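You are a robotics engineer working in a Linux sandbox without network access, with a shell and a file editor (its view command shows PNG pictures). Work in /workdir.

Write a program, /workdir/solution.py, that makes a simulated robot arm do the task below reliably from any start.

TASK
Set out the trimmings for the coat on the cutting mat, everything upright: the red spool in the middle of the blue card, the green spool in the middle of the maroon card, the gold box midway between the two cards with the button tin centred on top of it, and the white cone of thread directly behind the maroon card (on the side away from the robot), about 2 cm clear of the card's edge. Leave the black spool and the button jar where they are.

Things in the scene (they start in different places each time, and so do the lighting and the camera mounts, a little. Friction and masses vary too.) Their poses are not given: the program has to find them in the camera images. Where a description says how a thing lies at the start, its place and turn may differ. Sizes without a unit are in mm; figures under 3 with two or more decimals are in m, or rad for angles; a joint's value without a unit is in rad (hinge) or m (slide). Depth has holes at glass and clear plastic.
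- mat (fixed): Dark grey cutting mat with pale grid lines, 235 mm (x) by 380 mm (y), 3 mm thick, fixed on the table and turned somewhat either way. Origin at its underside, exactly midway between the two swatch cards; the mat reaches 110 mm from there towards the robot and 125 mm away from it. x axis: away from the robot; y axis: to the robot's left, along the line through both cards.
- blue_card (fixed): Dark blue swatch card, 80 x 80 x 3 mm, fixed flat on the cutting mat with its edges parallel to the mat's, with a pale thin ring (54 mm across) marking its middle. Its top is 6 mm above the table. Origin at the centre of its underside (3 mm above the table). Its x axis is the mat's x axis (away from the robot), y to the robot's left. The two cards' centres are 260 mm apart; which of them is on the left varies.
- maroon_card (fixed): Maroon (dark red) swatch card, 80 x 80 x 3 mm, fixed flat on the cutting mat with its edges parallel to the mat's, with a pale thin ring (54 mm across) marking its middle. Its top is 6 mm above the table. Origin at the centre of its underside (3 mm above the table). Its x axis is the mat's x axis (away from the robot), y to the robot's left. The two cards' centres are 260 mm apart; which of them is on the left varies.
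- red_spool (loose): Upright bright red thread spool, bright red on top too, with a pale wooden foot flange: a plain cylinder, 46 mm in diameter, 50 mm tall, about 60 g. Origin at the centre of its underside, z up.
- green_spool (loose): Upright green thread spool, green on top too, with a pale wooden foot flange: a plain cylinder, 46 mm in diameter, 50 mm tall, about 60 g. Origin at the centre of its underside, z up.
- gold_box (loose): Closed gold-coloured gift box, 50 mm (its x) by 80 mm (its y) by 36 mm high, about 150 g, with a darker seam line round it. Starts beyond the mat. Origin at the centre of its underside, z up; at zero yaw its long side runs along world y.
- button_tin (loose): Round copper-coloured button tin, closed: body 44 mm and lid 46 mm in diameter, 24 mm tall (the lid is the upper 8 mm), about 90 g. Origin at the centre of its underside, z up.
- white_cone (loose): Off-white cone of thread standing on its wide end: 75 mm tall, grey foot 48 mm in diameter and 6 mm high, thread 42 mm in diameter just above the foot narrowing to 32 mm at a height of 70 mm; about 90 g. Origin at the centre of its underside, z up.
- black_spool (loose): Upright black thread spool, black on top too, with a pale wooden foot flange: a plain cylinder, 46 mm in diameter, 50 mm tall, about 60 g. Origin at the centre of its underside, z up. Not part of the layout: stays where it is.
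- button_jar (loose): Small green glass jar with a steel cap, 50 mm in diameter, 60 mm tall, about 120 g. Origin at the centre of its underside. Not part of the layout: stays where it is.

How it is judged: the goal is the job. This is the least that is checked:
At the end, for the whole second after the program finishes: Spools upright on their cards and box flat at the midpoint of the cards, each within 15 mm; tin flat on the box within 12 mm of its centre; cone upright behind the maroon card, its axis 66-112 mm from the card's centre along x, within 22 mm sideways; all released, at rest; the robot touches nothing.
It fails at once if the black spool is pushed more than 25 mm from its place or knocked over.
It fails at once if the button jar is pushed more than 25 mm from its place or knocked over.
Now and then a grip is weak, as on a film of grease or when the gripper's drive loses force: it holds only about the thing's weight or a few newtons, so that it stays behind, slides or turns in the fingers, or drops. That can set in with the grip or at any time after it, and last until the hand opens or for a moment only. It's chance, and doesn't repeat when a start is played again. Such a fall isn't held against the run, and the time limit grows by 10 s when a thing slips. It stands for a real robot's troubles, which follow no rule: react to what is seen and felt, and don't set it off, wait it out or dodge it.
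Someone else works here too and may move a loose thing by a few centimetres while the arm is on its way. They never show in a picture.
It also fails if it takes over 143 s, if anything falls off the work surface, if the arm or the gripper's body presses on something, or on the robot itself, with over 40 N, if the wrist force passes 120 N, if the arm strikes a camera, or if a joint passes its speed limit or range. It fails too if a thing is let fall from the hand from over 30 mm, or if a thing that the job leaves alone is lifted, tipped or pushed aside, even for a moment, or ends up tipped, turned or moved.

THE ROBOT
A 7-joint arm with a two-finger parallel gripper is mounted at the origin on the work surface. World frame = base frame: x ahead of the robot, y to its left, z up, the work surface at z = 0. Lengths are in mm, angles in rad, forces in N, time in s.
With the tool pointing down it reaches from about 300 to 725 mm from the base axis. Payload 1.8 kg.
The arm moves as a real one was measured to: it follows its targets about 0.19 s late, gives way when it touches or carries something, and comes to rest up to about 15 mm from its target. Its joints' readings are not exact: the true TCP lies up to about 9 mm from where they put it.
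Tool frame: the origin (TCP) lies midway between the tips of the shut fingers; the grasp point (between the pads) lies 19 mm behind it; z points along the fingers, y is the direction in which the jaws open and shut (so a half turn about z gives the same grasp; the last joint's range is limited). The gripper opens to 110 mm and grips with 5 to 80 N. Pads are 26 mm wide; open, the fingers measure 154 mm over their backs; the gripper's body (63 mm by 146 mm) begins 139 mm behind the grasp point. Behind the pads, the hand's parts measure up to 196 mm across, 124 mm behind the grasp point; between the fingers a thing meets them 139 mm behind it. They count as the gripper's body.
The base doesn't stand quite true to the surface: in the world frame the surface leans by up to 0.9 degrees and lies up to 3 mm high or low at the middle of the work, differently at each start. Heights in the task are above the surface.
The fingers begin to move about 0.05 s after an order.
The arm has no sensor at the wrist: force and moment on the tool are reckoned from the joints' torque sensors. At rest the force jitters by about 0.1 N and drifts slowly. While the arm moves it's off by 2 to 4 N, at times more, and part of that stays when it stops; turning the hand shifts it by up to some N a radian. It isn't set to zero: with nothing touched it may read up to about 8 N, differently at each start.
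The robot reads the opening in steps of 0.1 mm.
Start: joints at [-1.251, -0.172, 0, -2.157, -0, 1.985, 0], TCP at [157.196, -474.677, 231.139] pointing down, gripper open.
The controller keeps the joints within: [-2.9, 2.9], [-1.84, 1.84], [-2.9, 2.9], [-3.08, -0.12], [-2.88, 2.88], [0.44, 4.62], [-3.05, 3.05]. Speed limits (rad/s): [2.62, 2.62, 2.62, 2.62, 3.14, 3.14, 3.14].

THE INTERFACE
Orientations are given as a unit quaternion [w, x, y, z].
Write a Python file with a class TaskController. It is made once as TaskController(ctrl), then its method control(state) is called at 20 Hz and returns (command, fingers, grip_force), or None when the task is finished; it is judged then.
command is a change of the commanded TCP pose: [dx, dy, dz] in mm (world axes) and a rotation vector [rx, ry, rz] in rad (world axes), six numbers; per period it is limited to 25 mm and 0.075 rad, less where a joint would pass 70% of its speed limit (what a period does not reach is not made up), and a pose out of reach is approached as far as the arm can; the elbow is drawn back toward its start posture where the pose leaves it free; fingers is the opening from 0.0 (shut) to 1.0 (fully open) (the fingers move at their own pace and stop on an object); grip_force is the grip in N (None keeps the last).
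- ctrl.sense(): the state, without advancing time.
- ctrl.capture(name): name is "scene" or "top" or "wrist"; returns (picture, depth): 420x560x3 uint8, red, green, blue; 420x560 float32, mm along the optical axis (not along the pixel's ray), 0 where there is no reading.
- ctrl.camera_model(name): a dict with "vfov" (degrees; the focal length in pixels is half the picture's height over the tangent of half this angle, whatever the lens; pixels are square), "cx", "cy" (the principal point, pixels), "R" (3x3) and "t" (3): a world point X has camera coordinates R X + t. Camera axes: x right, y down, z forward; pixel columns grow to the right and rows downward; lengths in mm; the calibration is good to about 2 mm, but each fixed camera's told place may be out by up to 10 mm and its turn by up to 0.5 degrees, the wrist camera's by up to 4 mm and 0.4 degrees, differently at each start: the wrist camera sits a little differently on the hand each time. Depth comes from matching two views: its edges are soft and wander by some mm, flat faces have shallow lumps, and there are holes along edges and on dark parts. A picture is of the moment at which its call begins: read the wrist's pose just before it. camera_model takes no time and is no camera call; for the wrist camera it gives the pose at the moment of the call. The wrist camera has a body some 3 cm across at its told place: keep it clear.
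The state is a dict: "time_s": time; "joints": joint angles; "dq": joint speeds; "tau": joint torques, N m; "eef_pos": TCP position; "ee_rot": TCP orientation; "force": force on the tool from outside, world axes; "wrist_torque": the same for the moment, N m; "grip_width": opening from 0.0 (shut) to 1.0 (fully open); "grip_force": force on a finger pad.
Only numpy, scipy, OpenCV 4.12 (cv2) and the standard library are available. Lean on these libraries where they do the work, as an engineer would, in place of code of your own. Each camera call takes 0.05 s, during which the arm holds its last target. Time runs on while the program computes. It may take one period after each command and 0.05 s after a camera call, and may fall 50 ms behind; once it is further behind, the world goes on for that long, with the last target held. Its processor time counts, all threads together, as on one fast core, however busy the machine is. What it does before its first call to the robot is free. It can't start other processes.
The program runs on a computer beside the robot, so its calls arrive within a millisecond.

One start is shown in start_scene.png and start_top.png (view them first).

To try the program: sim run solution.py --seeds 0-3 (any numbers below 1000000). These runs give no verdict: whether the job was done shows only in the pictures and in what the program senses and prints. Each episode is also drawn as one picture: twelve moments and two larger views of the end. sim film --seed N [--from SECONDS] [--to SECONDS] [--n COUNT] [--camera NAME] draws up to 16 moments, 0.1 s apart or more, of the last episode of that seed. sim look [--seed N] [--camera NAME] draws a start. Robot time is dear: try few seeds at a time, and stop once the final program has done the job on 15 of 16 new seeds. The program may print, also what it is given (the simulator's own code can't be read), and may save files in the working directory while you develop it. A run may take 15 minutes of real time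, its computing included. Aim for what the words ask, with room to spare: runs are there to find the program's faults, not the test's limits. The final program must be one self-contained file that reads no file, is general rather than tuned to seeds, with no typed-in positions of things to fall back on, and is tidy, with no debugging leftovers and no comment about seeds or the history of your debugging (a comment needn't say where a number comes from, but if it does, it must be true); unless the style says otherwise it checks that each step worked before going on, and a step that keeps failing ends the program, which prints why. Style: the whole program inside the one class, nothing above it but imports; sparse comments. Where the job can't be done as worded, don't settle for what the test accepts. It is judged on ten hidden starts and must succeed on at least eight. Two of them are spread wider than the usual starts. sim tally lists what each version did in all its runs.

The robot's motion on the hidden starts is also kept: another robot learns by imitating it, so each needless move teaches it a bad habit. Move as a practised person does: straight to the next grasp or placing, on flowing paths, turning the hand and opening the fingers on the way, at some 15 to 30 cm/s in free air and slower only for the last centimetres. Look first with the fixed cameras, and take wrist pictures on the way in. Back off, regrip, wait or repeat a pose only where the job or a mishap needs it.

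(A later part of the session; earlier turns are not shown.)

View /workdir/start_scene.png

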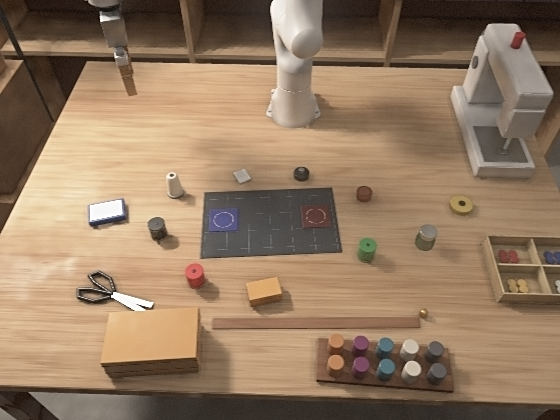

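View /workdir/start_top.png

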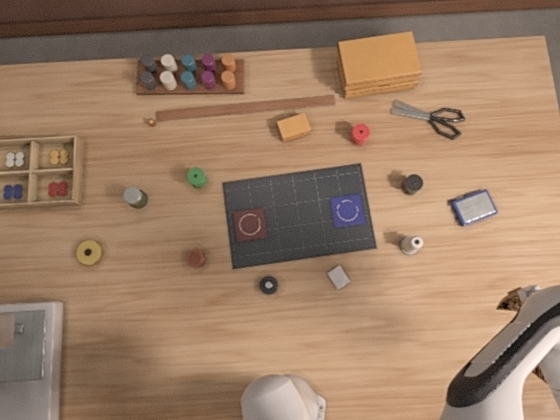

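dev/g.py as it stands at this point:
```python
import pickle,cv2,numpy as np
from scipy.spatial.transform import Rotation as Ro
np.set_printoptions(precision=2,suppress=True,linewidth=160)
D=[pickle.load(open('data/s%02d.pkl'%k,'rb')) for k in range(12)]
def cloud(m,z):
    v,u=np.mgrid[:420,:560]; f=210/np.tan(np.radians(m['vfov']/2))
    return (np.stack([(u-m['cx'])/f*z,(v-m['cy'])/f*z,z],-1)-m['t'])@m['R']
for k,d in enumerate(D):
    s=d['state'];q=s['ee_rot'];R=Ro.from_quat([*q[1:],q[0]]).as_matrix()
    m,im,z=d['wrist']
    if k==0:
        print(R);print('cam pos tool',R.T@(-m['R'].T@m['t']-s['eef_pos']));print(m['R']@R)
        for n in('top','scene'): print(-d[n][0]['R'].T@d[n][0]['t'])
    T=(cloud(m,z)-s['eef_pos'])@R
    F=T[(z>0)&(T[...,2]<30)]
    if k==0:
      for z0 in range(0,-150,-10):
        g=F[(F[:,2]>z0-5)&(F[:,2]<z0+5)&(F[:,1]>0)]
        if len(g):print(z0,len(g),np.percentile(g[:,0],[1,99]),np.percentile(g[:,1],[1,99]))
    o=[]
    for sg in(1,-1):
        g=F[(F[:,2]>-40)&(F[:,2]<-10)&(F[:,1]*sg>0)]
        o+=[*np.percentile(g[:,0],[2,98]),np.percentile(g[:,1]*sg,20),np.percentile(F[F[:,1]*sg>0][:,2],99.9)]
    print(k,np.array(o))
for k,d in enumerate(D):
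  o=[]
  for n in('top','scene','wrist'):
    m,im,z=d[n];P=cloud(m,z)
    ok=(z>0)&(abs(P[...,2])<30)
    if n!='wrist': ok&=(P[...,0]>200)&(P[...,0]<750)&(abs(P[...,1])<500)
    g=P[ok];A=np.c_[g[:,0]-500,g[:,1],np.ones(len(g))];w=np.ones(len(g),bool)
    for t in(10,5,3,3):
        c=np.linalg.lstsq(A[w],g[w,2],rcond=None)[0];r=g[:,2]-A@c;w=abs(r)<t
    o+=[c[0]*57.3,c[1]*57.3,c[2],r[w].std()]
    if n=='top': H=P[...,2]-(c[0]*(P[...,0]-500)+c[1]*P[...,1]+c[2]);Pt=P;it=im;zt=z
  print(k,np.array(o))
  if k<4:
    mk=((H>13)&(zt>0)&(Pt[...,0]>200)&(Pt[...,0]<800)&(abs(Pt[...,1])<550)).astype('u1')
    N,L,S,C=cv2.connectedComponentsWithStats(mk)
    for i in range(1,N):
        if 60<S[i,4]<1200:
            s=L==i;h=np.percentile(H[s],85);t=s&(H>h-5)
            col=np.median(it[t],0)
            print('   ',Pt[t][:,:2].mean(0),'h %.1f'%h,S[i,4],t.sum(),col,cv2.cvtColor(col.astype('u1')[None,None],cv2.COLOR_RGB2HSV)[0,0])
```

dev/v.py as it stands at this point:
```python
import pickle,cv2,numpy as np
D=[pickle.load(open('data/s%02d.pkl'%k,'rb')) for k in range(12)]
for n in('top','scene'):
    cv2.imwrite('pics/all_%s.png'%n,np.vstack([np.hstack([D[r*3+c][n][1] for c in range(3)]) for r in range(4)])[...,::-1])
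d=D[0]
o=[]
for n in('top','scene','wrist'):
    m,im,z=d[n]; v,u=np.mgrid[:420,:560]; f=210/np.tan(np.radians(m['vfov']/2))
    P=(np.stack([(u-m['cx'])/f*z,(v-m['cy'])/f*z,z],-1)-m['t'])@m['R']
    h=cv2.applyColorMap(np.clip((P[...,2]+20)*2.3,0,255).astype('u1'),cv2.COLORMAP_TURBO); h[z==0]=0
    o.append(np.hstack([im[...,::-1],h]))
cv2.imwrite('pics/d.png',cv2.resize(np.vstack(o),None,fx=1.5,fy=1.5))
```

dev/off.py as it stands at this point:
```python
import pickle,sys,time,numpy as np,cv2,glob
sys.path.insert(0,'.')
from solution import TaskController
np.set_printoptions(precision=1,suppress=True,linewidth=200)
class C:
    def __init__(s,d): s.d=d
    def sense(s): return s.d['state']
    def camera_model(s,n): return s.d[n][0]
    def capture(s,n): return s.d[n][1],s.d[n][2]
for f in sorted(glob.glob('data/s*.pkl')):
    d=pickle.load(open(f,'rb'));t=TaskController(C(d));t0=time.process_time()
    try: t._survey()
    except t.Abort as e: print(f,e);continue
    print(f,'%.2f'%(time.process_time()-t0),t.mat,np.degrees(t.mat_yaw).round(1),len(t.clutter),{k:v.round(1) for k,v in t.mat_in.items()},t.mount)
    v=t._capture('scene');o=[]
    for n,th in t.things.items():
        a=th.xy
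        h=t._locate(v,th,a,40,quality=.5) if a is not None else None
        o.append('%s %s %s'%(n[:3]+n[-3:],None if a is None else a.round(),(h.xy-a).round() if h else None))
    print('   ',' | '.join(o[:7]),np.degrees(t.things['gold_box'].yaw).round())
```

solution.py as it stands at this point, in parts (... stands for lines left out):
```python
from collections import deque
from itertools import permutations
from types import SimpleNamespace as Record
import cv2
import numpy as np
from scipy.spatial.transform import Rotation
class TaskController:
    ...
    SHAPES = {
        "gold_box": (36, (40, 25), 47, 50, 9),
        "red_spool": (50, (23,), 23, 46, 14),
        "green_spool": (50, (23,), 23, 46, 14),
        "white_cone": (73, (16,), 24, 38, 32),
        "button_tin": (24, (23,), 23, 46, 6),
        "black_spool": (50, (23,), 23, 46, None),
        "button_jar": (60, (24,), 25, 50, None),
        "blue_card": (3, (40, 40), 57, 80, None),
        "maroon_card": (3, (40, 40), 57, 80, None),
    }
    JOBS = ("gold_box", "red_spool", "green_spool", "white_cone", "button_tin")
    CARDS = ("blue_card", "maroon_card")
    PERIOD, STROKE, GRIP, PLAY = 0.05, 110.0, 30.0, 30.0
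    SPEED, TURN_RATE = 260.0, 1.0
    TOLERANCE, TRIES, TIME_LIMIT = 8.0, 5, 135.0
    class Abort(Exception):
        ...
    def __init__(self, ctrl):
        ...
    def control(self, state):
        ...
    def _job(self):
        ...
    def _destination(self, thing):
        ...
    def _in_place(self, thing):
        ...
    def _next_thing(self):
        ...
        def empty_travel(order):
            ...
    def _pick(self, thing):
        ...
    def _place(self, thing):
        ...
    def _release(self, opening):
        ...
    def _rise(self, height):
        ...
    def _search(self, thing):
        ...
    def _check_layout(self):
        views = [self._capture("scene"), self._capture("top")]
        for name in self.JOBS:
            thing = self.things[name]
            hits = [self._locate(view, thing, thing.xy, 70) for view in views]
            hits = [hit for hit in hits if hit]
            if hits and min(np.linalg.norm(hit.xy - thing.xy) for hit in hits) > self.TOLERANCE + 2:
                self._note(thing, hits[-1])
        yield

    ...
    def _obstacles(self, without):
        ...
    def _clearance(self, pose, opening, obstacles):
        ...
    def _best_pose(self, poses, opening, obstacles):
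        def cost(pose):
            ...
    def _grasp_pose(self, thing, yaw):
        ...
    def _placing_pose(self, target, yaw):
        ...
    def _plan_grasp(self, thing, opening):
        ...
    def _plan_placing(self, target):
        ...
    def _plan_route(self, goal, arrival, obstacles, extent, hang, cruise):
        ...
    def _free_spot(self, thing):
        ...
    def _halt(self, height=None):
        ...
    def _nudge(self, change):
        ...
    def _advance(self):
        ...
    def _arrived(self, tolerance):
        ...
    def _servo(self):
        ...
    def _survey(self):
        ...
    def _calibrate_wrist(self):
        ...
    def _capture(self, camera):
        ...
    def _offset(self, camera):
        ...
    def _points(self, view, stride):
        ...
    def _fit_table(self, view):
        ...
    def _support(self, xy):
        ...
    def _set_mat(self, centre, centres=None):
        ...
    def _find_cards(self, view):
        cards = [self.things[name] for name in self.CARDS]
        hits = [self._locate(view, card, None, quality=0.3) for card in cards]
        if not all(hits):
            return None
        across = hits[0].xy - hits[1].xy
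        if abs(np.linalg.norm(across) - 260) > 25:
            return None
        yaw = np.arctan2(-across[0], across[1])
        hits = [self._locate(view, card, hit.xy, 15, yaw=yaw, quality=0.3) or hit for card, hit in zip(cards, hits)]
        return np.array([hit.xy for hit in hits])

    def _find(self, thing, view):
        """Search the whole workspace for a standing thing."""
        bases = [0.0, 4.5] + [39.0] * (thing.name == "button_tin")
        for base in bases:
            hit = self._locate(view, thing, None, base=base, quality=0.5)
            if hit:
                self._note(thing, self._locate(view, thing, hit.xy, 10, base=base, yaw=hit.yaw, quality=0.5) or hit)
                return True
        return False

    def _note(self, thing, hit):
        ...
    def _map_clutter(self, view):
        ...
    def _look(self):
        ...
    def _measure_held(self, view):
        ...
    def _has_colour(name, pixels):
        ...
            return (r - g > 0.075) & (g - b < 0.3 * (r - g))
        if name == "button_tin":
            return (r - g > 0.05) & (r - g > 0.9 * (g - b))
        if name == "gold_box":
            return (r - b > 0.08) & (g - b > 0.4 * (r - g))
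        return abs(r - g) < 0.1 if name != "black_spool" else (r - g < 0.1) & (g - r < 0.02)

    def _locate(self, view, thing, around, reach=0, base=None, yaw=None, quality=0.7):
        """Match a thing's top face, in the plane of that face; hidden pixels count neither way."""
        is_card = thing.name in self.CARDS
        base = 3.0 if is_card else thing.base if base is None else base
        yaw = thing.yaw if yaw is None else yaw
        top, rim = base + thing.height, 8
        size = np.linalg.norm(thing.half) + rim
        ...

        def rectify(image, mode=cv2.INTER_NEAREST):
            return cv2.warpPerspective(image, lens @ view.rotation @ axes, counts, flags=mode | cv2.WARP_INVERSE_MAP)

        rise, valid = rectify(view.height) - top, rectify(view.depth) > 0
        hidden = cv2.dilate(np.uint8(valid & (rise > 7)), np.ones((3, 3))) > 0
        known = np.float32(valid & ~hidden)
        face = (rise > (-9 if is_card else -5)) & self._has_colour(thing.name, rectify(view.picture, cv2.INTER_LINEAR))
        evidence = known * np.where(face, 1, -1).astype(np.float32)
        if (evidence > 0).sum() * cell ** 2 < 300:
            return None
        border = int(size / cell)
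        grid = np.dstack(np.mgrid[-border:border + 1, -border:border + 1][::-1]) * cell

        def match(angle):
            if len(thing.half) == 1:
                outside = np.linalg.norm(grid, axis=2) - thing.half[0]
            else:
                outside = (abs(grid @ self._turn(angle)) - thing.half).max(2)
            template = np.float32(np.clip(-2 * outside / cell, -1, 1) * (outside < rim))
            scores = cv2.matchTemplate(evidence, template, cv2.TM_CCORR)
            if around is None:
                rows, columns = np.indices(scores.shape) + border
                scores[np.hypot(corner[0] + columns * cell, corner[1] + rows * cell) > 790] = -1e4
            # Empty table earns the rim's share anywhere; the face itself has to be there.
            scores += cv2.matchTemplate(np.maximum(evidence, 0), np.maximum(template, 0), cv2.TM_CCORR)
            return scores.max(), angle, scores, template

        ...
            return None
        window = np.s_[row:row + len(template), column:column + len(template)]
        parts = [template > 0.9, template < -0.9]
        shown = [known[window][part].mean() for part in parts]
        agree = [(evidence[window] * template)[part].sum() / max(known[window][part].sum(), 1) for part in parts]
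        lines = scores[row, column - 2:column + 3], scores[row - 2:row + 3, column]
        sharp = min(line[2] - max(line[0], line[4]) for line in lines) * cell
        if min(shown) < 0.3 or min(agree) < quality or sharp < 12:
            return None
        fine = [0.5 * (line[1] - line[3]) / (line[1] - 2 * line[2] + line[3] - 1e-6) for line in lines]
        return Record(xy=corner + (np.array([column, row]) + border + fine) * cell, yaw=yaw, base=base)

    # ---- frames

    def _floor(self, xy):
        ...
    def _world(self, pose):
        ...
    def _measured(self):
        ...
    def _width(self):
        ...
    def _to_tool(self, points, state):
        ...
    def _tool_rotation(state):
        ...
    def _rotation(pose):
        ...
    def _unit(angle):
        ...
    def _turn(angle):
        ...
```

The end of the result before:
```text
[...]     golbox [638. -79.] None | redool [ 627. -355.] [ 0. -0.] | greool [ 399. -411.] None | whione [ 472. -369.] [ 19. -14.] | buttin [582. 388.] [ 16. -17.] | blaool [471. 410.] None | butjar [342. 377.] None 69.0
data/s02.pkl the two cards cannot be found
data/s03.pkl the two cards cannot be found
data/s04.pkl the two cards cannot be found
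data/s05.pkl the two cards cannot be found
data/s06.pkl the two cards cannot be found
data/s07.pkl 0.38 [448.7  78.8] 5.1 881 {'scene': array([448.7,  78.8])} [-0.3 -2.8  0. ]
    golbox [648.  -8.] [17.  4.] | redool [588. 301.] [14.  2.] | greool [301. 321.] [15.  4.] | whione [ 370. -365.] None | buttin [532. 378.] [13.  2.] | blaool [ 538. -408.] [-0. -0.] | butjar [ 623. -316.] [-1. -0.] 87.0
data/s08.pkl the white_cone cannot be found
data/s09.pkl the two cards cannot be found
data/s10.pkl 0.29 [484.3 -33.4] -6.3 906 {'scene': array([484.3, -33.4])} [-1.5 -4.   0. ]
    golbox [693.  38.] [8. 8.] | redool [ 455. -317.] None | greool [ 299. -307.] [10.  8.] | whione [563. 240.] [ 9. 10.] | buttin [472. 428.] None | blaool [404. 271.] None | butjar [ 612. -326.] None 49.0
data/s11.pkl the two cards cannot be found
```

```bash
cd /workdir; sed 's/^        if min(shown) < 0.3/        print(view.camera,thing.name,corner + (np.array([column, row]) + border) * cell,np.round(shown,2).tolist(),np.round(agree,2).tolist(),round(sharp))\n&/' solution.py > dev/dbg.py; sed 's/from solution/from dbg/; s/glob.glob(.data.s\*.pkl.))/glob.glob("data\/s*.pkl"))[:3]/' dev/off.py > dev/off2.py; python3 dev/off2.py
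cat > dev/m.py <<'E'
import pickle,cv2,numpy as np,sys
sys.path.insert(0,'.')
from solution import TaskController as T
o=[]
for k in (0,3,8):
    d=pickle.load(open('data/s%02d.pkl'%k,'rb'));im=d['top'][1][120:300,100:460]
    r=[im[...,::-1]]+[np.repeat(T._has_colour(n,im)[...,None],3,2).astype('u1')*255 for n in('maroon_card','blue_card','button_tin')]
    o.append(np.hstack(r))
cv2.imwrite('pics/d.png',cv2.resize(np.vstack(o),None,fx=1.4,fy=1.4))
E
python3 dev/m.py
```

View /workdir/pics/d.png

```text
top blue_card [ 454. -141.] [0.9800000190734863, 1.0] [1.0, -0.1599999964237213] 21
top maroon_card [493. 117.] [1.0, 0.9900000095367432] [0.9700000286102295, 0.6100000143051147] 257
scene blue_card [ 439. -138.] [0.9900000095367432, 1.0] [0.9700000286102295, 0.03999999910593033] 14
scene maroon_card [481. 117.] [1.0, 1.0] [0.949999988079071, 0.6499999761581421] 246
data/s00.pkl the two cards cannot be found
top blue_card [466.   6.] [0.9800000190734863, 1.0] [1.0, 0.07999999821186066] 111
top maroon_card [430. 264.] [0.9399999976158142, 1.0] [1.0, 0.44999998807907104] 220
scene blue_card [481.  -9.] [0.9900000095367432, 1.0] [1.0, 0.5199999809265137] 223
scene maroon_card [445. 246.] [1.0, 1.0] [0.9399999976158142, 0.6600000262260437] 195
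scene blue_card [480.8  -9.3] [1.0, 1.0] [0.9900000095367432, 0.75] 243
scene maroon_card [445.7 247.4] [1.0, 0.9900000095367432] [0.9599999785423279, 0.8799999952316284] 382
top gold_box [637. -81.] [1.0, 0.9900000095367432] [0.7300000190734863, 1.0] 135
top gold_box [638.7 -79.3] [1.0, 0.9900000095367432] [0.6800000071525574, 1.0] 79
top red_spool [ 607. -342.] [0.9599999785423279, 1.0] [0.33000001311302185, 0.9800000190734863] 66
top red_spool [ 475. -375.] [0.17000000178813934, 1.0] [-0.9800000190734863, 1.0] 36
scene red_spool [ 625. -354.] [0.9900000095367432, 0.9399999976158142] [0.6899999976158142, 1.0] 115
scene red_spool [ 626.8 -355.5] [1.0, 0.9300000071525574] [0.6600000262260437, 0.9900000095367432] 80
top green_spool [ 400. -411.] [0.9900000095367432, 1.0] [0.6899999976158142, 1.0] 156
top green_spool [ 398.2 -411.7] [1.0, 0.9900000095367432] [0.6399999856948853, 1.0] 27
top white_cone [ 472. -369.] [0.9700000286102295, 0.9700000286102295] [0.8199999928474426, 1.0] 133
top white_cone [ 472.2 -368.5] [0.8600000143051147, 0.9599999785423279] [0.5799999833106995, 1.0] 53
top button_tin [583. 387.] [0.9900000095367432, 1.0] [0.550000011920929, 1.0] 105
top button_tin [581.7 388.8] [0.9900000095367432, 1.0] [0.5299999713897705, 0.9900000095367432] 44
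top black_spool [472. 411.] [0.9399999976158142, 1.0] [0.699999988079071, 0.9700000286102295] 119
top black_spool [471.5 409.7] [0.9800000190734863, 0.9900000095367432] [0.6800000071525574, 0.9900000095367432] 38
top button_jar [343. 378.] [0.9300000071525574, 0.6899999976158142] [0.7900000214576721, 0.9800000190734863] 61
top button_jar [341.6 377.2] [0.9599999785423279, 0.6399999856948853] [0.7400000095367432, 1.0] 33
data/s01.pkl 0.33 [463.8 119.4] 7.8 968 {'scene': array([463.8, 119.4])} [-0.8 -4.1  0. ]
scene gold_box [655.7 -98.1] [0.9900000095367432, 0.9900000095367432] [0.6000000238418579, 0.9900000095367432] 9
scene red_spool [ 626.8 -355.9] [1.0, 0.9200000166893005] [0.6399999856948853, 0.9900000095367432] 61
scene green_spool [ 419.4 -427. ] [0.9800000190734863, 0.8600000143051147] [0.41999998688697815, 0.9900000095367432] 31
scene white_cone [ 490.6 -383.6] [0.9300000071525574, 0.9599999785423279] [0.6200000047683716, 0.9200000166893005] 48
scene button_tin [597.8 371.2] [1.0, 1.0] [0.7200000286102295, 0.9900000095367432] 97
scene black_spool [488.3 387.3] [0.9599999785423279, 0.8799999952316284] [0.18000000715255737, 1.0] 21
scene button_jar [360.1 362. ] [0.9200000166893005, 0.9300000071525574] [0.1599999964237213, 1.0] 44
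scene blue_card [481.9  -9. ] [0.9900000095367432, 1.0] [0.9900000095367432, 0.7599999904632568] 183
scene maroon_card [446.6 247.1] [1.0, 0.9900000095367432] [0.9599999785423279, 0.8999999761581421] 338
    golbox [638. -79.] None | redool [ 627. -355.] [ 0. -0.] | greool [ 399. -411.] None | whione [ 472. -369.] [ 19. -14.] | buttin [582. 388.] [ 16. -17.] | blaool [471. 410.] None | butjar [342. 377.] None 69.0
top blue_card [ 424. -174.] [1.0, 1.0] [0.9900000095367432, -0.09000000357627869] 34
top maroon_card [460.  84.] [0.9900000095367432, 0.9900000095367432] [0.9900000095367432, 0.4000000059604645] 97
scene blue_card [ 403. -177.] [0.9200000166893005, 0.8700000047683716] [0.949999988079071, 0.1599999964237213] 131
scene maroon_card [442.  90.] [0.9900000095367432, 0.9900000095367432] [0.9800000190734863, 0.5600000023841858] 212
data/s02.pkl the two cards cannot be found
```

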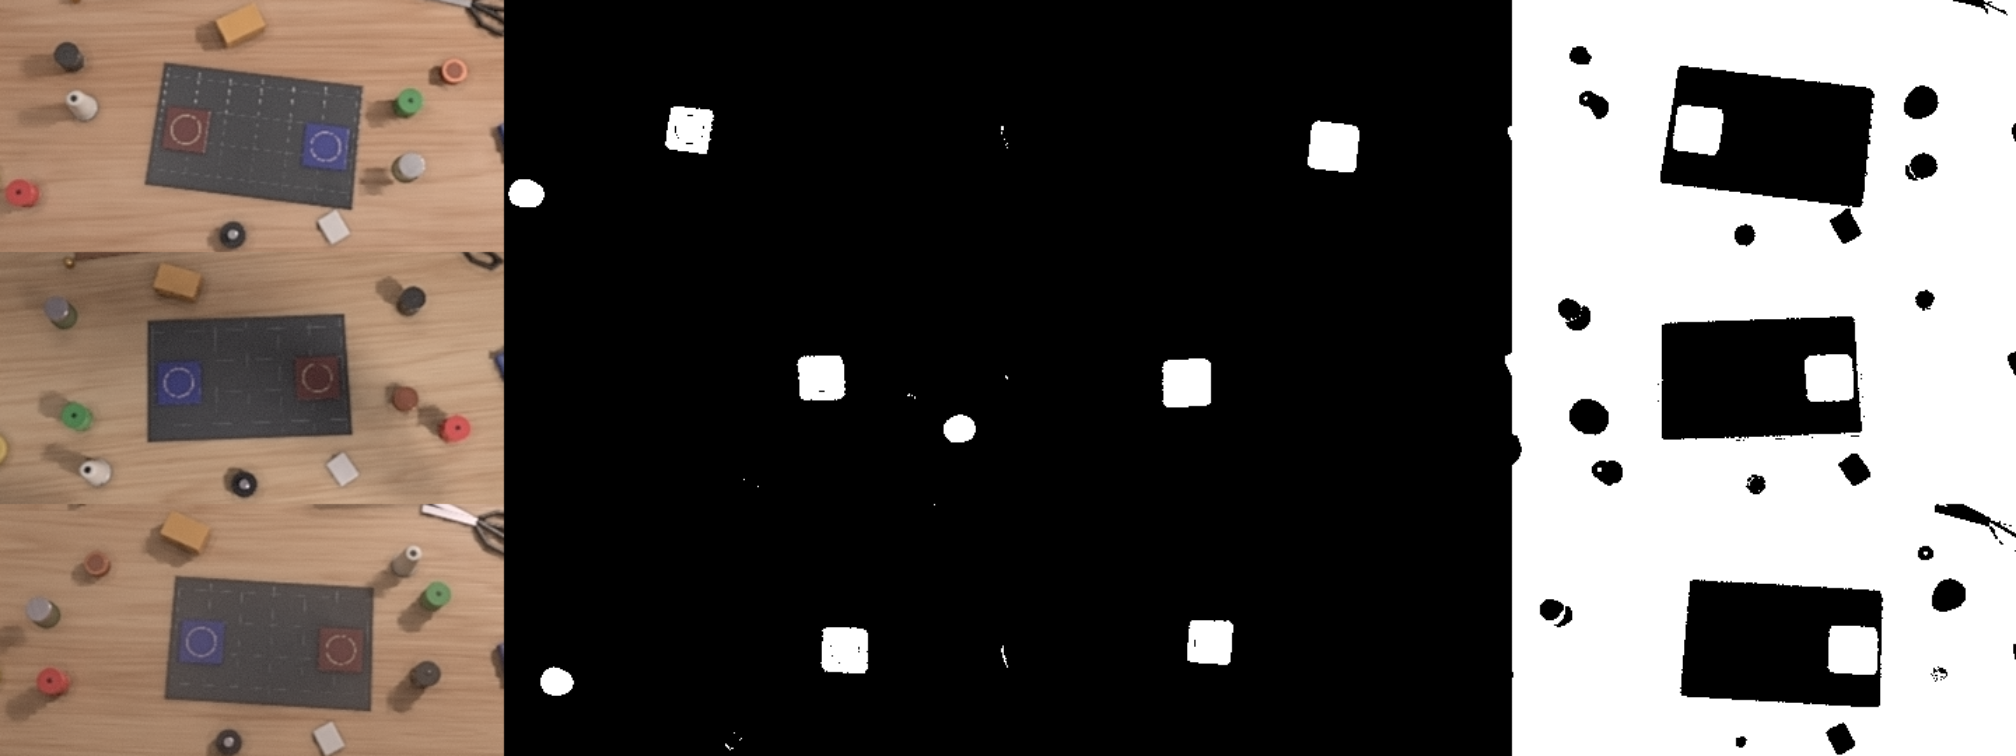

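```bash
cd /workdir; python3 - <<'E'
s=open('solution.py').read()
a=s.index("        face = (rise > (-9"); b=s.index("        evidence = known")
s=s[:a]+'''        pixels = np.float32(rectify(view.picture, cv2.INTER_LINEAR))
        face = (rise > (-9 if is_card else -6)) & self._has_colour(thing.name, pixels) & (known > 0)
        if face.sum() * cell ** 2 < 250:
            return None
        half = np.array(thing.half, float)
        if is_card:
            # Colour bleeds over an edge, which lies at half the card's strength.
            strength = pixels[..., 2 if thing.name == "blue_card" else 0] - pixels[..., 1]
            face &= strength > 0.5 * np.median(strength[face])
        else:
            # Soft depth edges take about a pixel off a raised face.
            half -= 0.9 * (view.origin[2] - top) / view.focal
'''+s[b:]
s=s.replace('''        if (evidence > 0).sum() * cell ** 2 < 300:
            return None
''','')
s=s.replace("axis=2) - thing.half[0]","axis=2) - half[0]").replace("self._turn(angle)) - thing.half)","self._turn(angle)) - half)").replace("            if len(thing.half) == 1:\n                outside","            if len(half) == 1:\n                outside")
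open('solution.py','w').write(s)
E
python3 dev/off.py
sed 's/^        if min(shown) < 0.3/        print("#",view.camera,thing.name,around is None,"%.2f %.2f %.2f %.2f"%(*shown,*agree),round(sharp))\n&/' solution.py > dev/dbg.py; sed 's/from solution/from dbg/' dev/off.py > dev/off2.py; python3 dev/off2.py | grep '^#' | awk '{k=$2" "$3" "$4; for(i=5;i<=9;i++) if(!((k,i) in m)||$i<m[k,i]) m[k,i]=$i; K[k]++} END{for(k in K) print k,K[k],m[k,5],m[k,6],m[k,7],m[k,8],m[k,9]}' | sort
```

```text
data/s00.pkl 0.31 [472.8 -12.9] -8.7 827 {'top': array([472.8, -12.9]), 'scene': array([460.9, -11. ])} [-1.3 -0.5  0. ]
    golbox [686.  10.] [ 5. -0.] | redool [380. 402.] [ 5. -5.] | greool [ 525. -294.] [ 5. -2.] | whione [537. 302.] [ 5. -1.] | buttin [ 586. -387.] [4. 1.] | blaool [628. 329.] [ 6. -5.] | butjar [ 407. -281.] None -65.0
data/s01.pkl 0.30 [447.5 134.1] 7.6 968 {'top': array([447.5, 134.1]), 'scene': array([463.1, 118.8])} [-0.8 -4.1  0. ]
    golbox [638. -79.] [ 2. -2.] | redool [ 608. -340.] [5. 1.] | greool [ 400. -411.] [4. 2.] | whione [ 471. -370.] [4. 2.] | buttin [580. 388.] [ 1. -2.] | blaool [471. 410.] None | butjar [341. 378.] None 67.0
data/s02.pkl 0.29 [441.2 -48.1] -7.2 862 {'top': array([441.2, -48.1]), 'scene': array([426.6, -38.8])} [-2.2 -0.8  0. ]
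    golbox [667. -17.] [8. 1.] | redool [351. 324.] [ 2. -4.] | greool [ 582. -250.] [ 4. -1.] | whione [ 394. -408.] [10. -1.] | buttin [ 539. -440.] [ 6. -1.] | blaool [631. 281.] [4. 1.] | butjar [504. 360.] [ 4. -3.] -71.0
data/s03.pkl 0.27 [481.5   3.3] -3.8 925 {'top': array([481.5,   3.3]), 'scene': array([483.6,  -4.1])} [ 3.9 -0.6  0. ]
    golbox [683. 118.] [1. 0.] | redool [ 347. -357.] [ 6. -2.] | greool [439. 317.] None | whione [341. 291.] None | buttin [ 412. -279.] [ 8. -5.] | blaool [ 595. -317.] [ 7. -0.] | butjar [643. 339.] [-2. -2.] 65.0
data/s04.pkl 0.26 [478.7  10.8] 1.5 992 {'top': array([478.7,  10.8]), 'scene': array([484.4,  14.8])} [ 1.  -1.4  0. ]
    golbox [671. -29.] [5. 1.] | redool [ 330. -362.] [9. 2.] | greool [ 600. -355.] [ 6. -2.] | whione [ 545. -283.] [11. -1.] | buttin [553. 407.] [ 1. -1.] | blaool [399. 268.] [ 6. -3.] | butjar [585. 300.] [ 5. -3.] 75.0
data/s05.pkl 0.29 [490.5  32.7] -7.5 928 {'top': array([490.5,  32.7]), 'scene': array([487.4,  26.3])} [ 1.9 -1.4  0. ]
    golbox [689. -32.] [7. 2.] | redool [ 394. -230.] [7. 3.] | greool [ 564. -331.] [9. 1.] | whione [ 491. -372.] [ 7. -2.] | buttin [299. 361.] [-2. -4.] | blaool [637. 263.] [3. 1.] | butjar [531. 376.] None -62.0
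data/s06.pkl 0.28 [460.9  45.7] -4.4 889 {'top': array([460.9,  45.7]), 'scene': array([454.5,  55.2])} [ 0.8 -2.5  0. ]
    golbox [667. -95.] [ 1. -4.] | redool [445. 288.] [ 7. -3.] | greool [272. 326.] [9. 2.] | whione [533. 287.] [10. -3.] | buttin [ 402. -262.] [-0. -4.] | blaool [ 503. -351.] [4. 1.] | butjar [ 616. -337.] [ 2. -1.] -45.0
data/s07.pkl 0.30 [437.4  77.1] 4.8 880 {'top': array([437.4,  77.1]), 'scene': array([448.6,  78.9])} [-0.3 -2.8  0. ]
    golbox [649.  -6.] [6. 1.] | redool [588. 301.] [5. 1.] | greool [300. 320.] [3. 1.] | whione [ 371. -364.] [ 6. -7.] | buttin [531. 378.] [3. 0.] | blaool [ 521. -401.] [ 5. -7.] | butjar [ 610. -317.] [ 3. -3.] 87.0
data/s08.pkl 0.32 [466.3 -44.6] -2.0 930 {'top': array([466.3, -44.6]), 'scene': array([477.1, -43.5])} [ 0.4 -0.3  0. ]
    golbox [675. 123.] [ 5. -3.] | redool [387. 344.] [3. 2.] | greool [ 562. -345.] [ 4. -1.] | whione [ 626. -295.] [11. -2.] | buttin [618. 288.] [-4. -4.] | blaool [ 416. -321.] [ 4. -2.] | butjar [516. 373.] None 69.0
data/s09.pkl 0.30 [522.6 -13.3] 4.5 888 {'top': array([522.6, -13.3]), 'scene': array([509.8, -10. ])} [0.7 0.3 0. ]
    golbox [714.  75.] [ 2. -1.] | redool [ 478. -384.] [ 6. -5.] | greool [588. 401.] [ 2. -3.] | whione [648. 326.] [ 6. -1.] | buttin [372. 364.] [ 3. -4.] | blaool [ 621. -336.] [ 7. -1.] | butjar [ 575. -422.] [ 4. -2.] 85.0
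data/s10.pkl 0.30 [480.5 -43.4] -6.1 905 {'top': array([480.5, -43.4]), 'scene': array([484.1, -33.8])} [-1.5 -4.   0. ]
    golbox [692.  37.] [ 4. -1.] | redool [ 454. -318.] [10. -3.] | greool [ 299. -307.] [ 5. -0.] | whione [560. 239.] [9. 2.] | buttin [472. 429.] [ 5. -2.] | blaool [405. 270.] [ 3. -3.] | butjar [ 610. -325.] [5. 1.] 49.0
data/s11.pkl 0.29 [437.8 -42.9] -7.9 1025 {'top': array([437.8, -42.9]), 'scene': array([439.1, -51.3])} [-2.2 -0.2  0. ]
    golbox [693. -46.] [ 6. -1.] | redool [568. 364.] [ 8. -2.] | greool [ 534. -434.] [ 5. -6.] | whione [401. 219.] [8. 1.] | buttin [474. 313.] [ 5. -1.] | blaool [ 381. -293.] [ 5. -4.] | butjar [ 621. -261.] [ 5. -1.] -69.0
scene black_spool False 12 0.93 0.78 0.51 0.55 0
scene blue_card False 24 0.92 0.98 0.97 0.74 106
scene blue_card True 12 0.86 0.99 0.98 0.80 257
scene button_jar False 12 0.94 0.75 0.37 0.87 17
scene button_tin False 12 0.96 0.96 0.76 0.72 69
scene gold_box False 12 0.99 0.94 0.80 0.64 99
scene green_spool False 12 0.95 0.76 0.49 0.66 36
scene maroon_card False 24 0.98 0.99 0.88 0.78 217
scene maroon_card True 12 0.96 0.99 0.89 0.83 367
scene red_spool False 12 0.98 0.86 0.50 0.85 52
scene white_cone False 12 0.85 0.72 0.10 0.73 14
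top black_spool False 12 0.96 0.90 0.75 0.68 62
top black_spool True 12 0.93 0.89 0.80 0.83 112
top blue_card False 12 0.98 0.99 0.98 0.72 95
top blue_card True 12 0.96 0.98 0.99 0.46 162
top button_jar False 12 0.95 0.59 0.58 0.65 31
top button_jar True 12 0.91 0.58 0.68 0.76 72
top button_tin False 12 0.99 0.98 0.71 0.53 77
top button_tin True 12 0.99 0.98 0.69 0.64 71
top gold_box False 12 0.98 0.94 0.83 0.71 62
top gold_box True 12 0.97 0.94 0.86 0.73 138
top green_spool False 12 0.98 0.84 0.74 0.69 58
top green_spool True 12 0.98 0.84 0.69 0.76 116
top maroon_card False 12 0.96 0.99 0.96 0.66 50
top maroon_card True 12 0.93 0.99 0.96 0.57 214
top red_spool False 12 0.98 0.89 0.64 0.84 41
top red_spool True 12 0.98 0.86 0.63 0.88 90
top white_cone False 12 0.83 0.65 0.69 0.88 47
top white_cone True 12 0.84 0.74 0.75 0.88 93
```

```bash
cd /workdir; python3 - <<'E'
s=open('solution.py').read()
s=s.replace(", quality=0.3)",")").replace(", quality=0.5)",")").replace(", quality=0.7):","):")
s=s.replace("min(agree) < quality or","min(agree) < (0.65 if view.camera == \"wrist\" else 0.35) or")
s=s.replace("> self.TOLERANCE + 2:","> self.TOLERANCE + 4:")
open('solution.py','w').write(s)
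E
cat > dev/tail.py <<'E'

import pickle as _pk, time as _tm, os as _os
_Base = TaskController
class _Tap:
    def __init__(s,c): s.c=c; s.pics=[]
    def sense(s): return s.c.sense()
    def camera_model(s,n): return s.c.camera_model(n)
    def capture(s,n):
        st,m=s.c.sense(),s.c.camera_model(n); r=s.c.capture(n); s.pics.append((n,st,m,r[0],r[1])); return r
class TaskController(_Base):
    def __init__(s,c):
        s.tap=_Tap(c); s.log=[]; s.ev=[]; super().__init__(s.tap)
    def say(s,*a): s.ev.append('%.2f '%s.state['time_s']+' '.join(str(np.round(x,1)) if not isinstance(x,str) else x for x in a))
    def _pick(s,t):
        s.say('PICK',t.name,t.xy); r=yield from super()._pick(t)
        s.say('PICKED',t.name,str(r),t.xy,'err',s.state['eef_pos']-s._world(s.lead)[:3],'w',s._width(),'foot',s.held.foot if s.held else 0,np.degrees(s.held.tilt) if s.held else 0); return r
    def _place(s,t):
        yield from super()._place(t); s.say('PLACED',t.name,'off',np.r_[t.xy,t.base]-s._destination(t),'seen',t.seen)
    def _look(s):
        m=s.mat.copy(); r=super()._look(); now=s.tap.pics[-1][1]['time_s']
        s.say('  look',s._measured(),'mat',s.mat-m,'floor',s._floor(s.ref),*[x for t in s.things.values() if t.seen==now for x in (t.name[:3]+t.name[-3:],t.xy)],*(['held',s.held.foot,np.degrees(s.held.tilt),s._width(),s.state['grip_force']] if s.held else []))
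        return r
    def control(s,st):
        t0=_tm.process_time()
        try: r=super().control(st)
        except Exception:
            import traceback; print(traceback.format_exc()); r=None
        s.log.append((st,s.ref.copy(),s.cmd_pos.copy(),s.bias.copy(),s.opening,_tm.process_time()-t0,s.pressing,s._floor(s.ref)))
        if r is None:
            k='%d_%d'%tuple(s.mat_in.get('top',(0,0)))
            _pk.dump((s.log,s.ev,s.tap.pics),open('/workdir/data/run_%s.pkl'%k,'wb'))
            print('run',k,'cpu max %.3f'%max(l[5] for l in s.log[1:]))
            print('\n'.join(e for e in s.ev if 'look' not in e and 'PICK ' not in e))
        return r
E
cat > dev/run.sh <<'E'
cd /workdir; cat solution.py dev/tail.py $2 > dev/traced.py; sim run dev/traced.py --seeds $1
E
sh dev/run.sh 0
```

```text
seed 0: stopped at 36.38 s: the program stopped with an error, or used up its computing time (36.38 s, 0.12 s of it while the program computed)
  peaks (forces smoothed over 0.04 s; joint_speed as a share of its limit): {'wrist_N': 10.42, 'joint_speed': 0.5}
  printed:
    Traceback (most recent call last):
      File "/workdir/dev/traced.py", line 787, in control
        _pk.dump((s.log,s.ev,s.tap.pics),open('/workdir/data/run_%s.pkl'%k,'wb'))
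        ~~~~~~~~^^^^^^^^^^^^^^^^^^^^^^^^^^^^^^^^^^^^^^^^^^^^^^^^^^^^^^^^^^^^^^^^^
    OSError: [Errno 27] File too large
    The white_cone is sliding in the fingers: setting it down for a new grip.
    Done: everything is in its place.
seed 0 drawn, picture: /workdir/pics/film_14_0.png
1 run
```

View /workdir/pics/film_14_0.png

```bash
cd /workdir; ls -la data/run*; df -h . | tail -1
```

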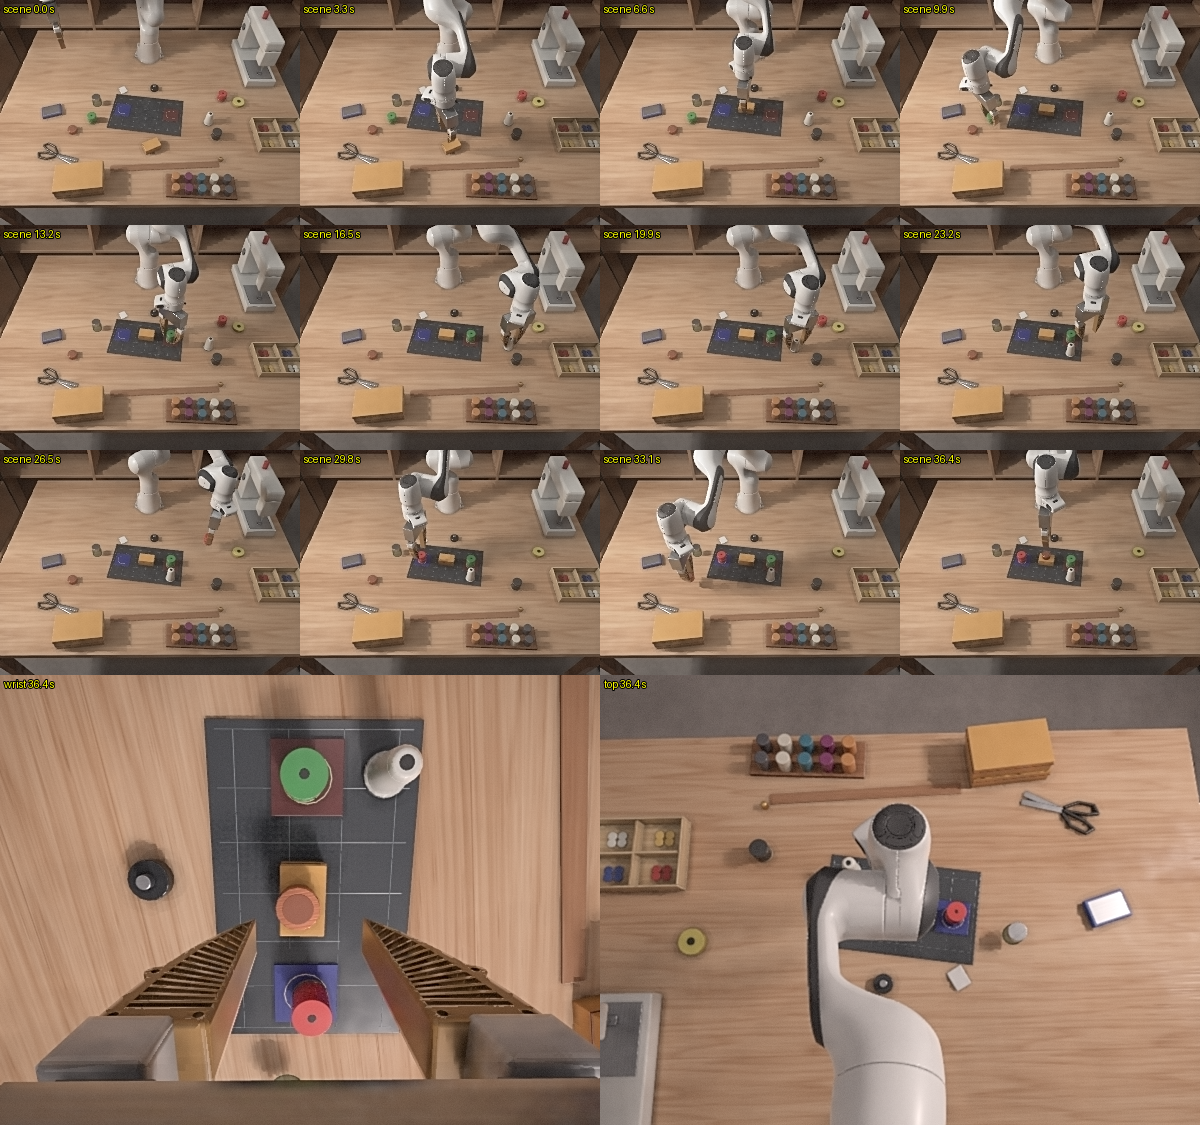

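```text
-rw-r--r-- 1 agent agent 67108864 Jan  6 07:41 data/run_472_-12.pkl
/dev/vda        252G  2.0G   80G   3% /
```

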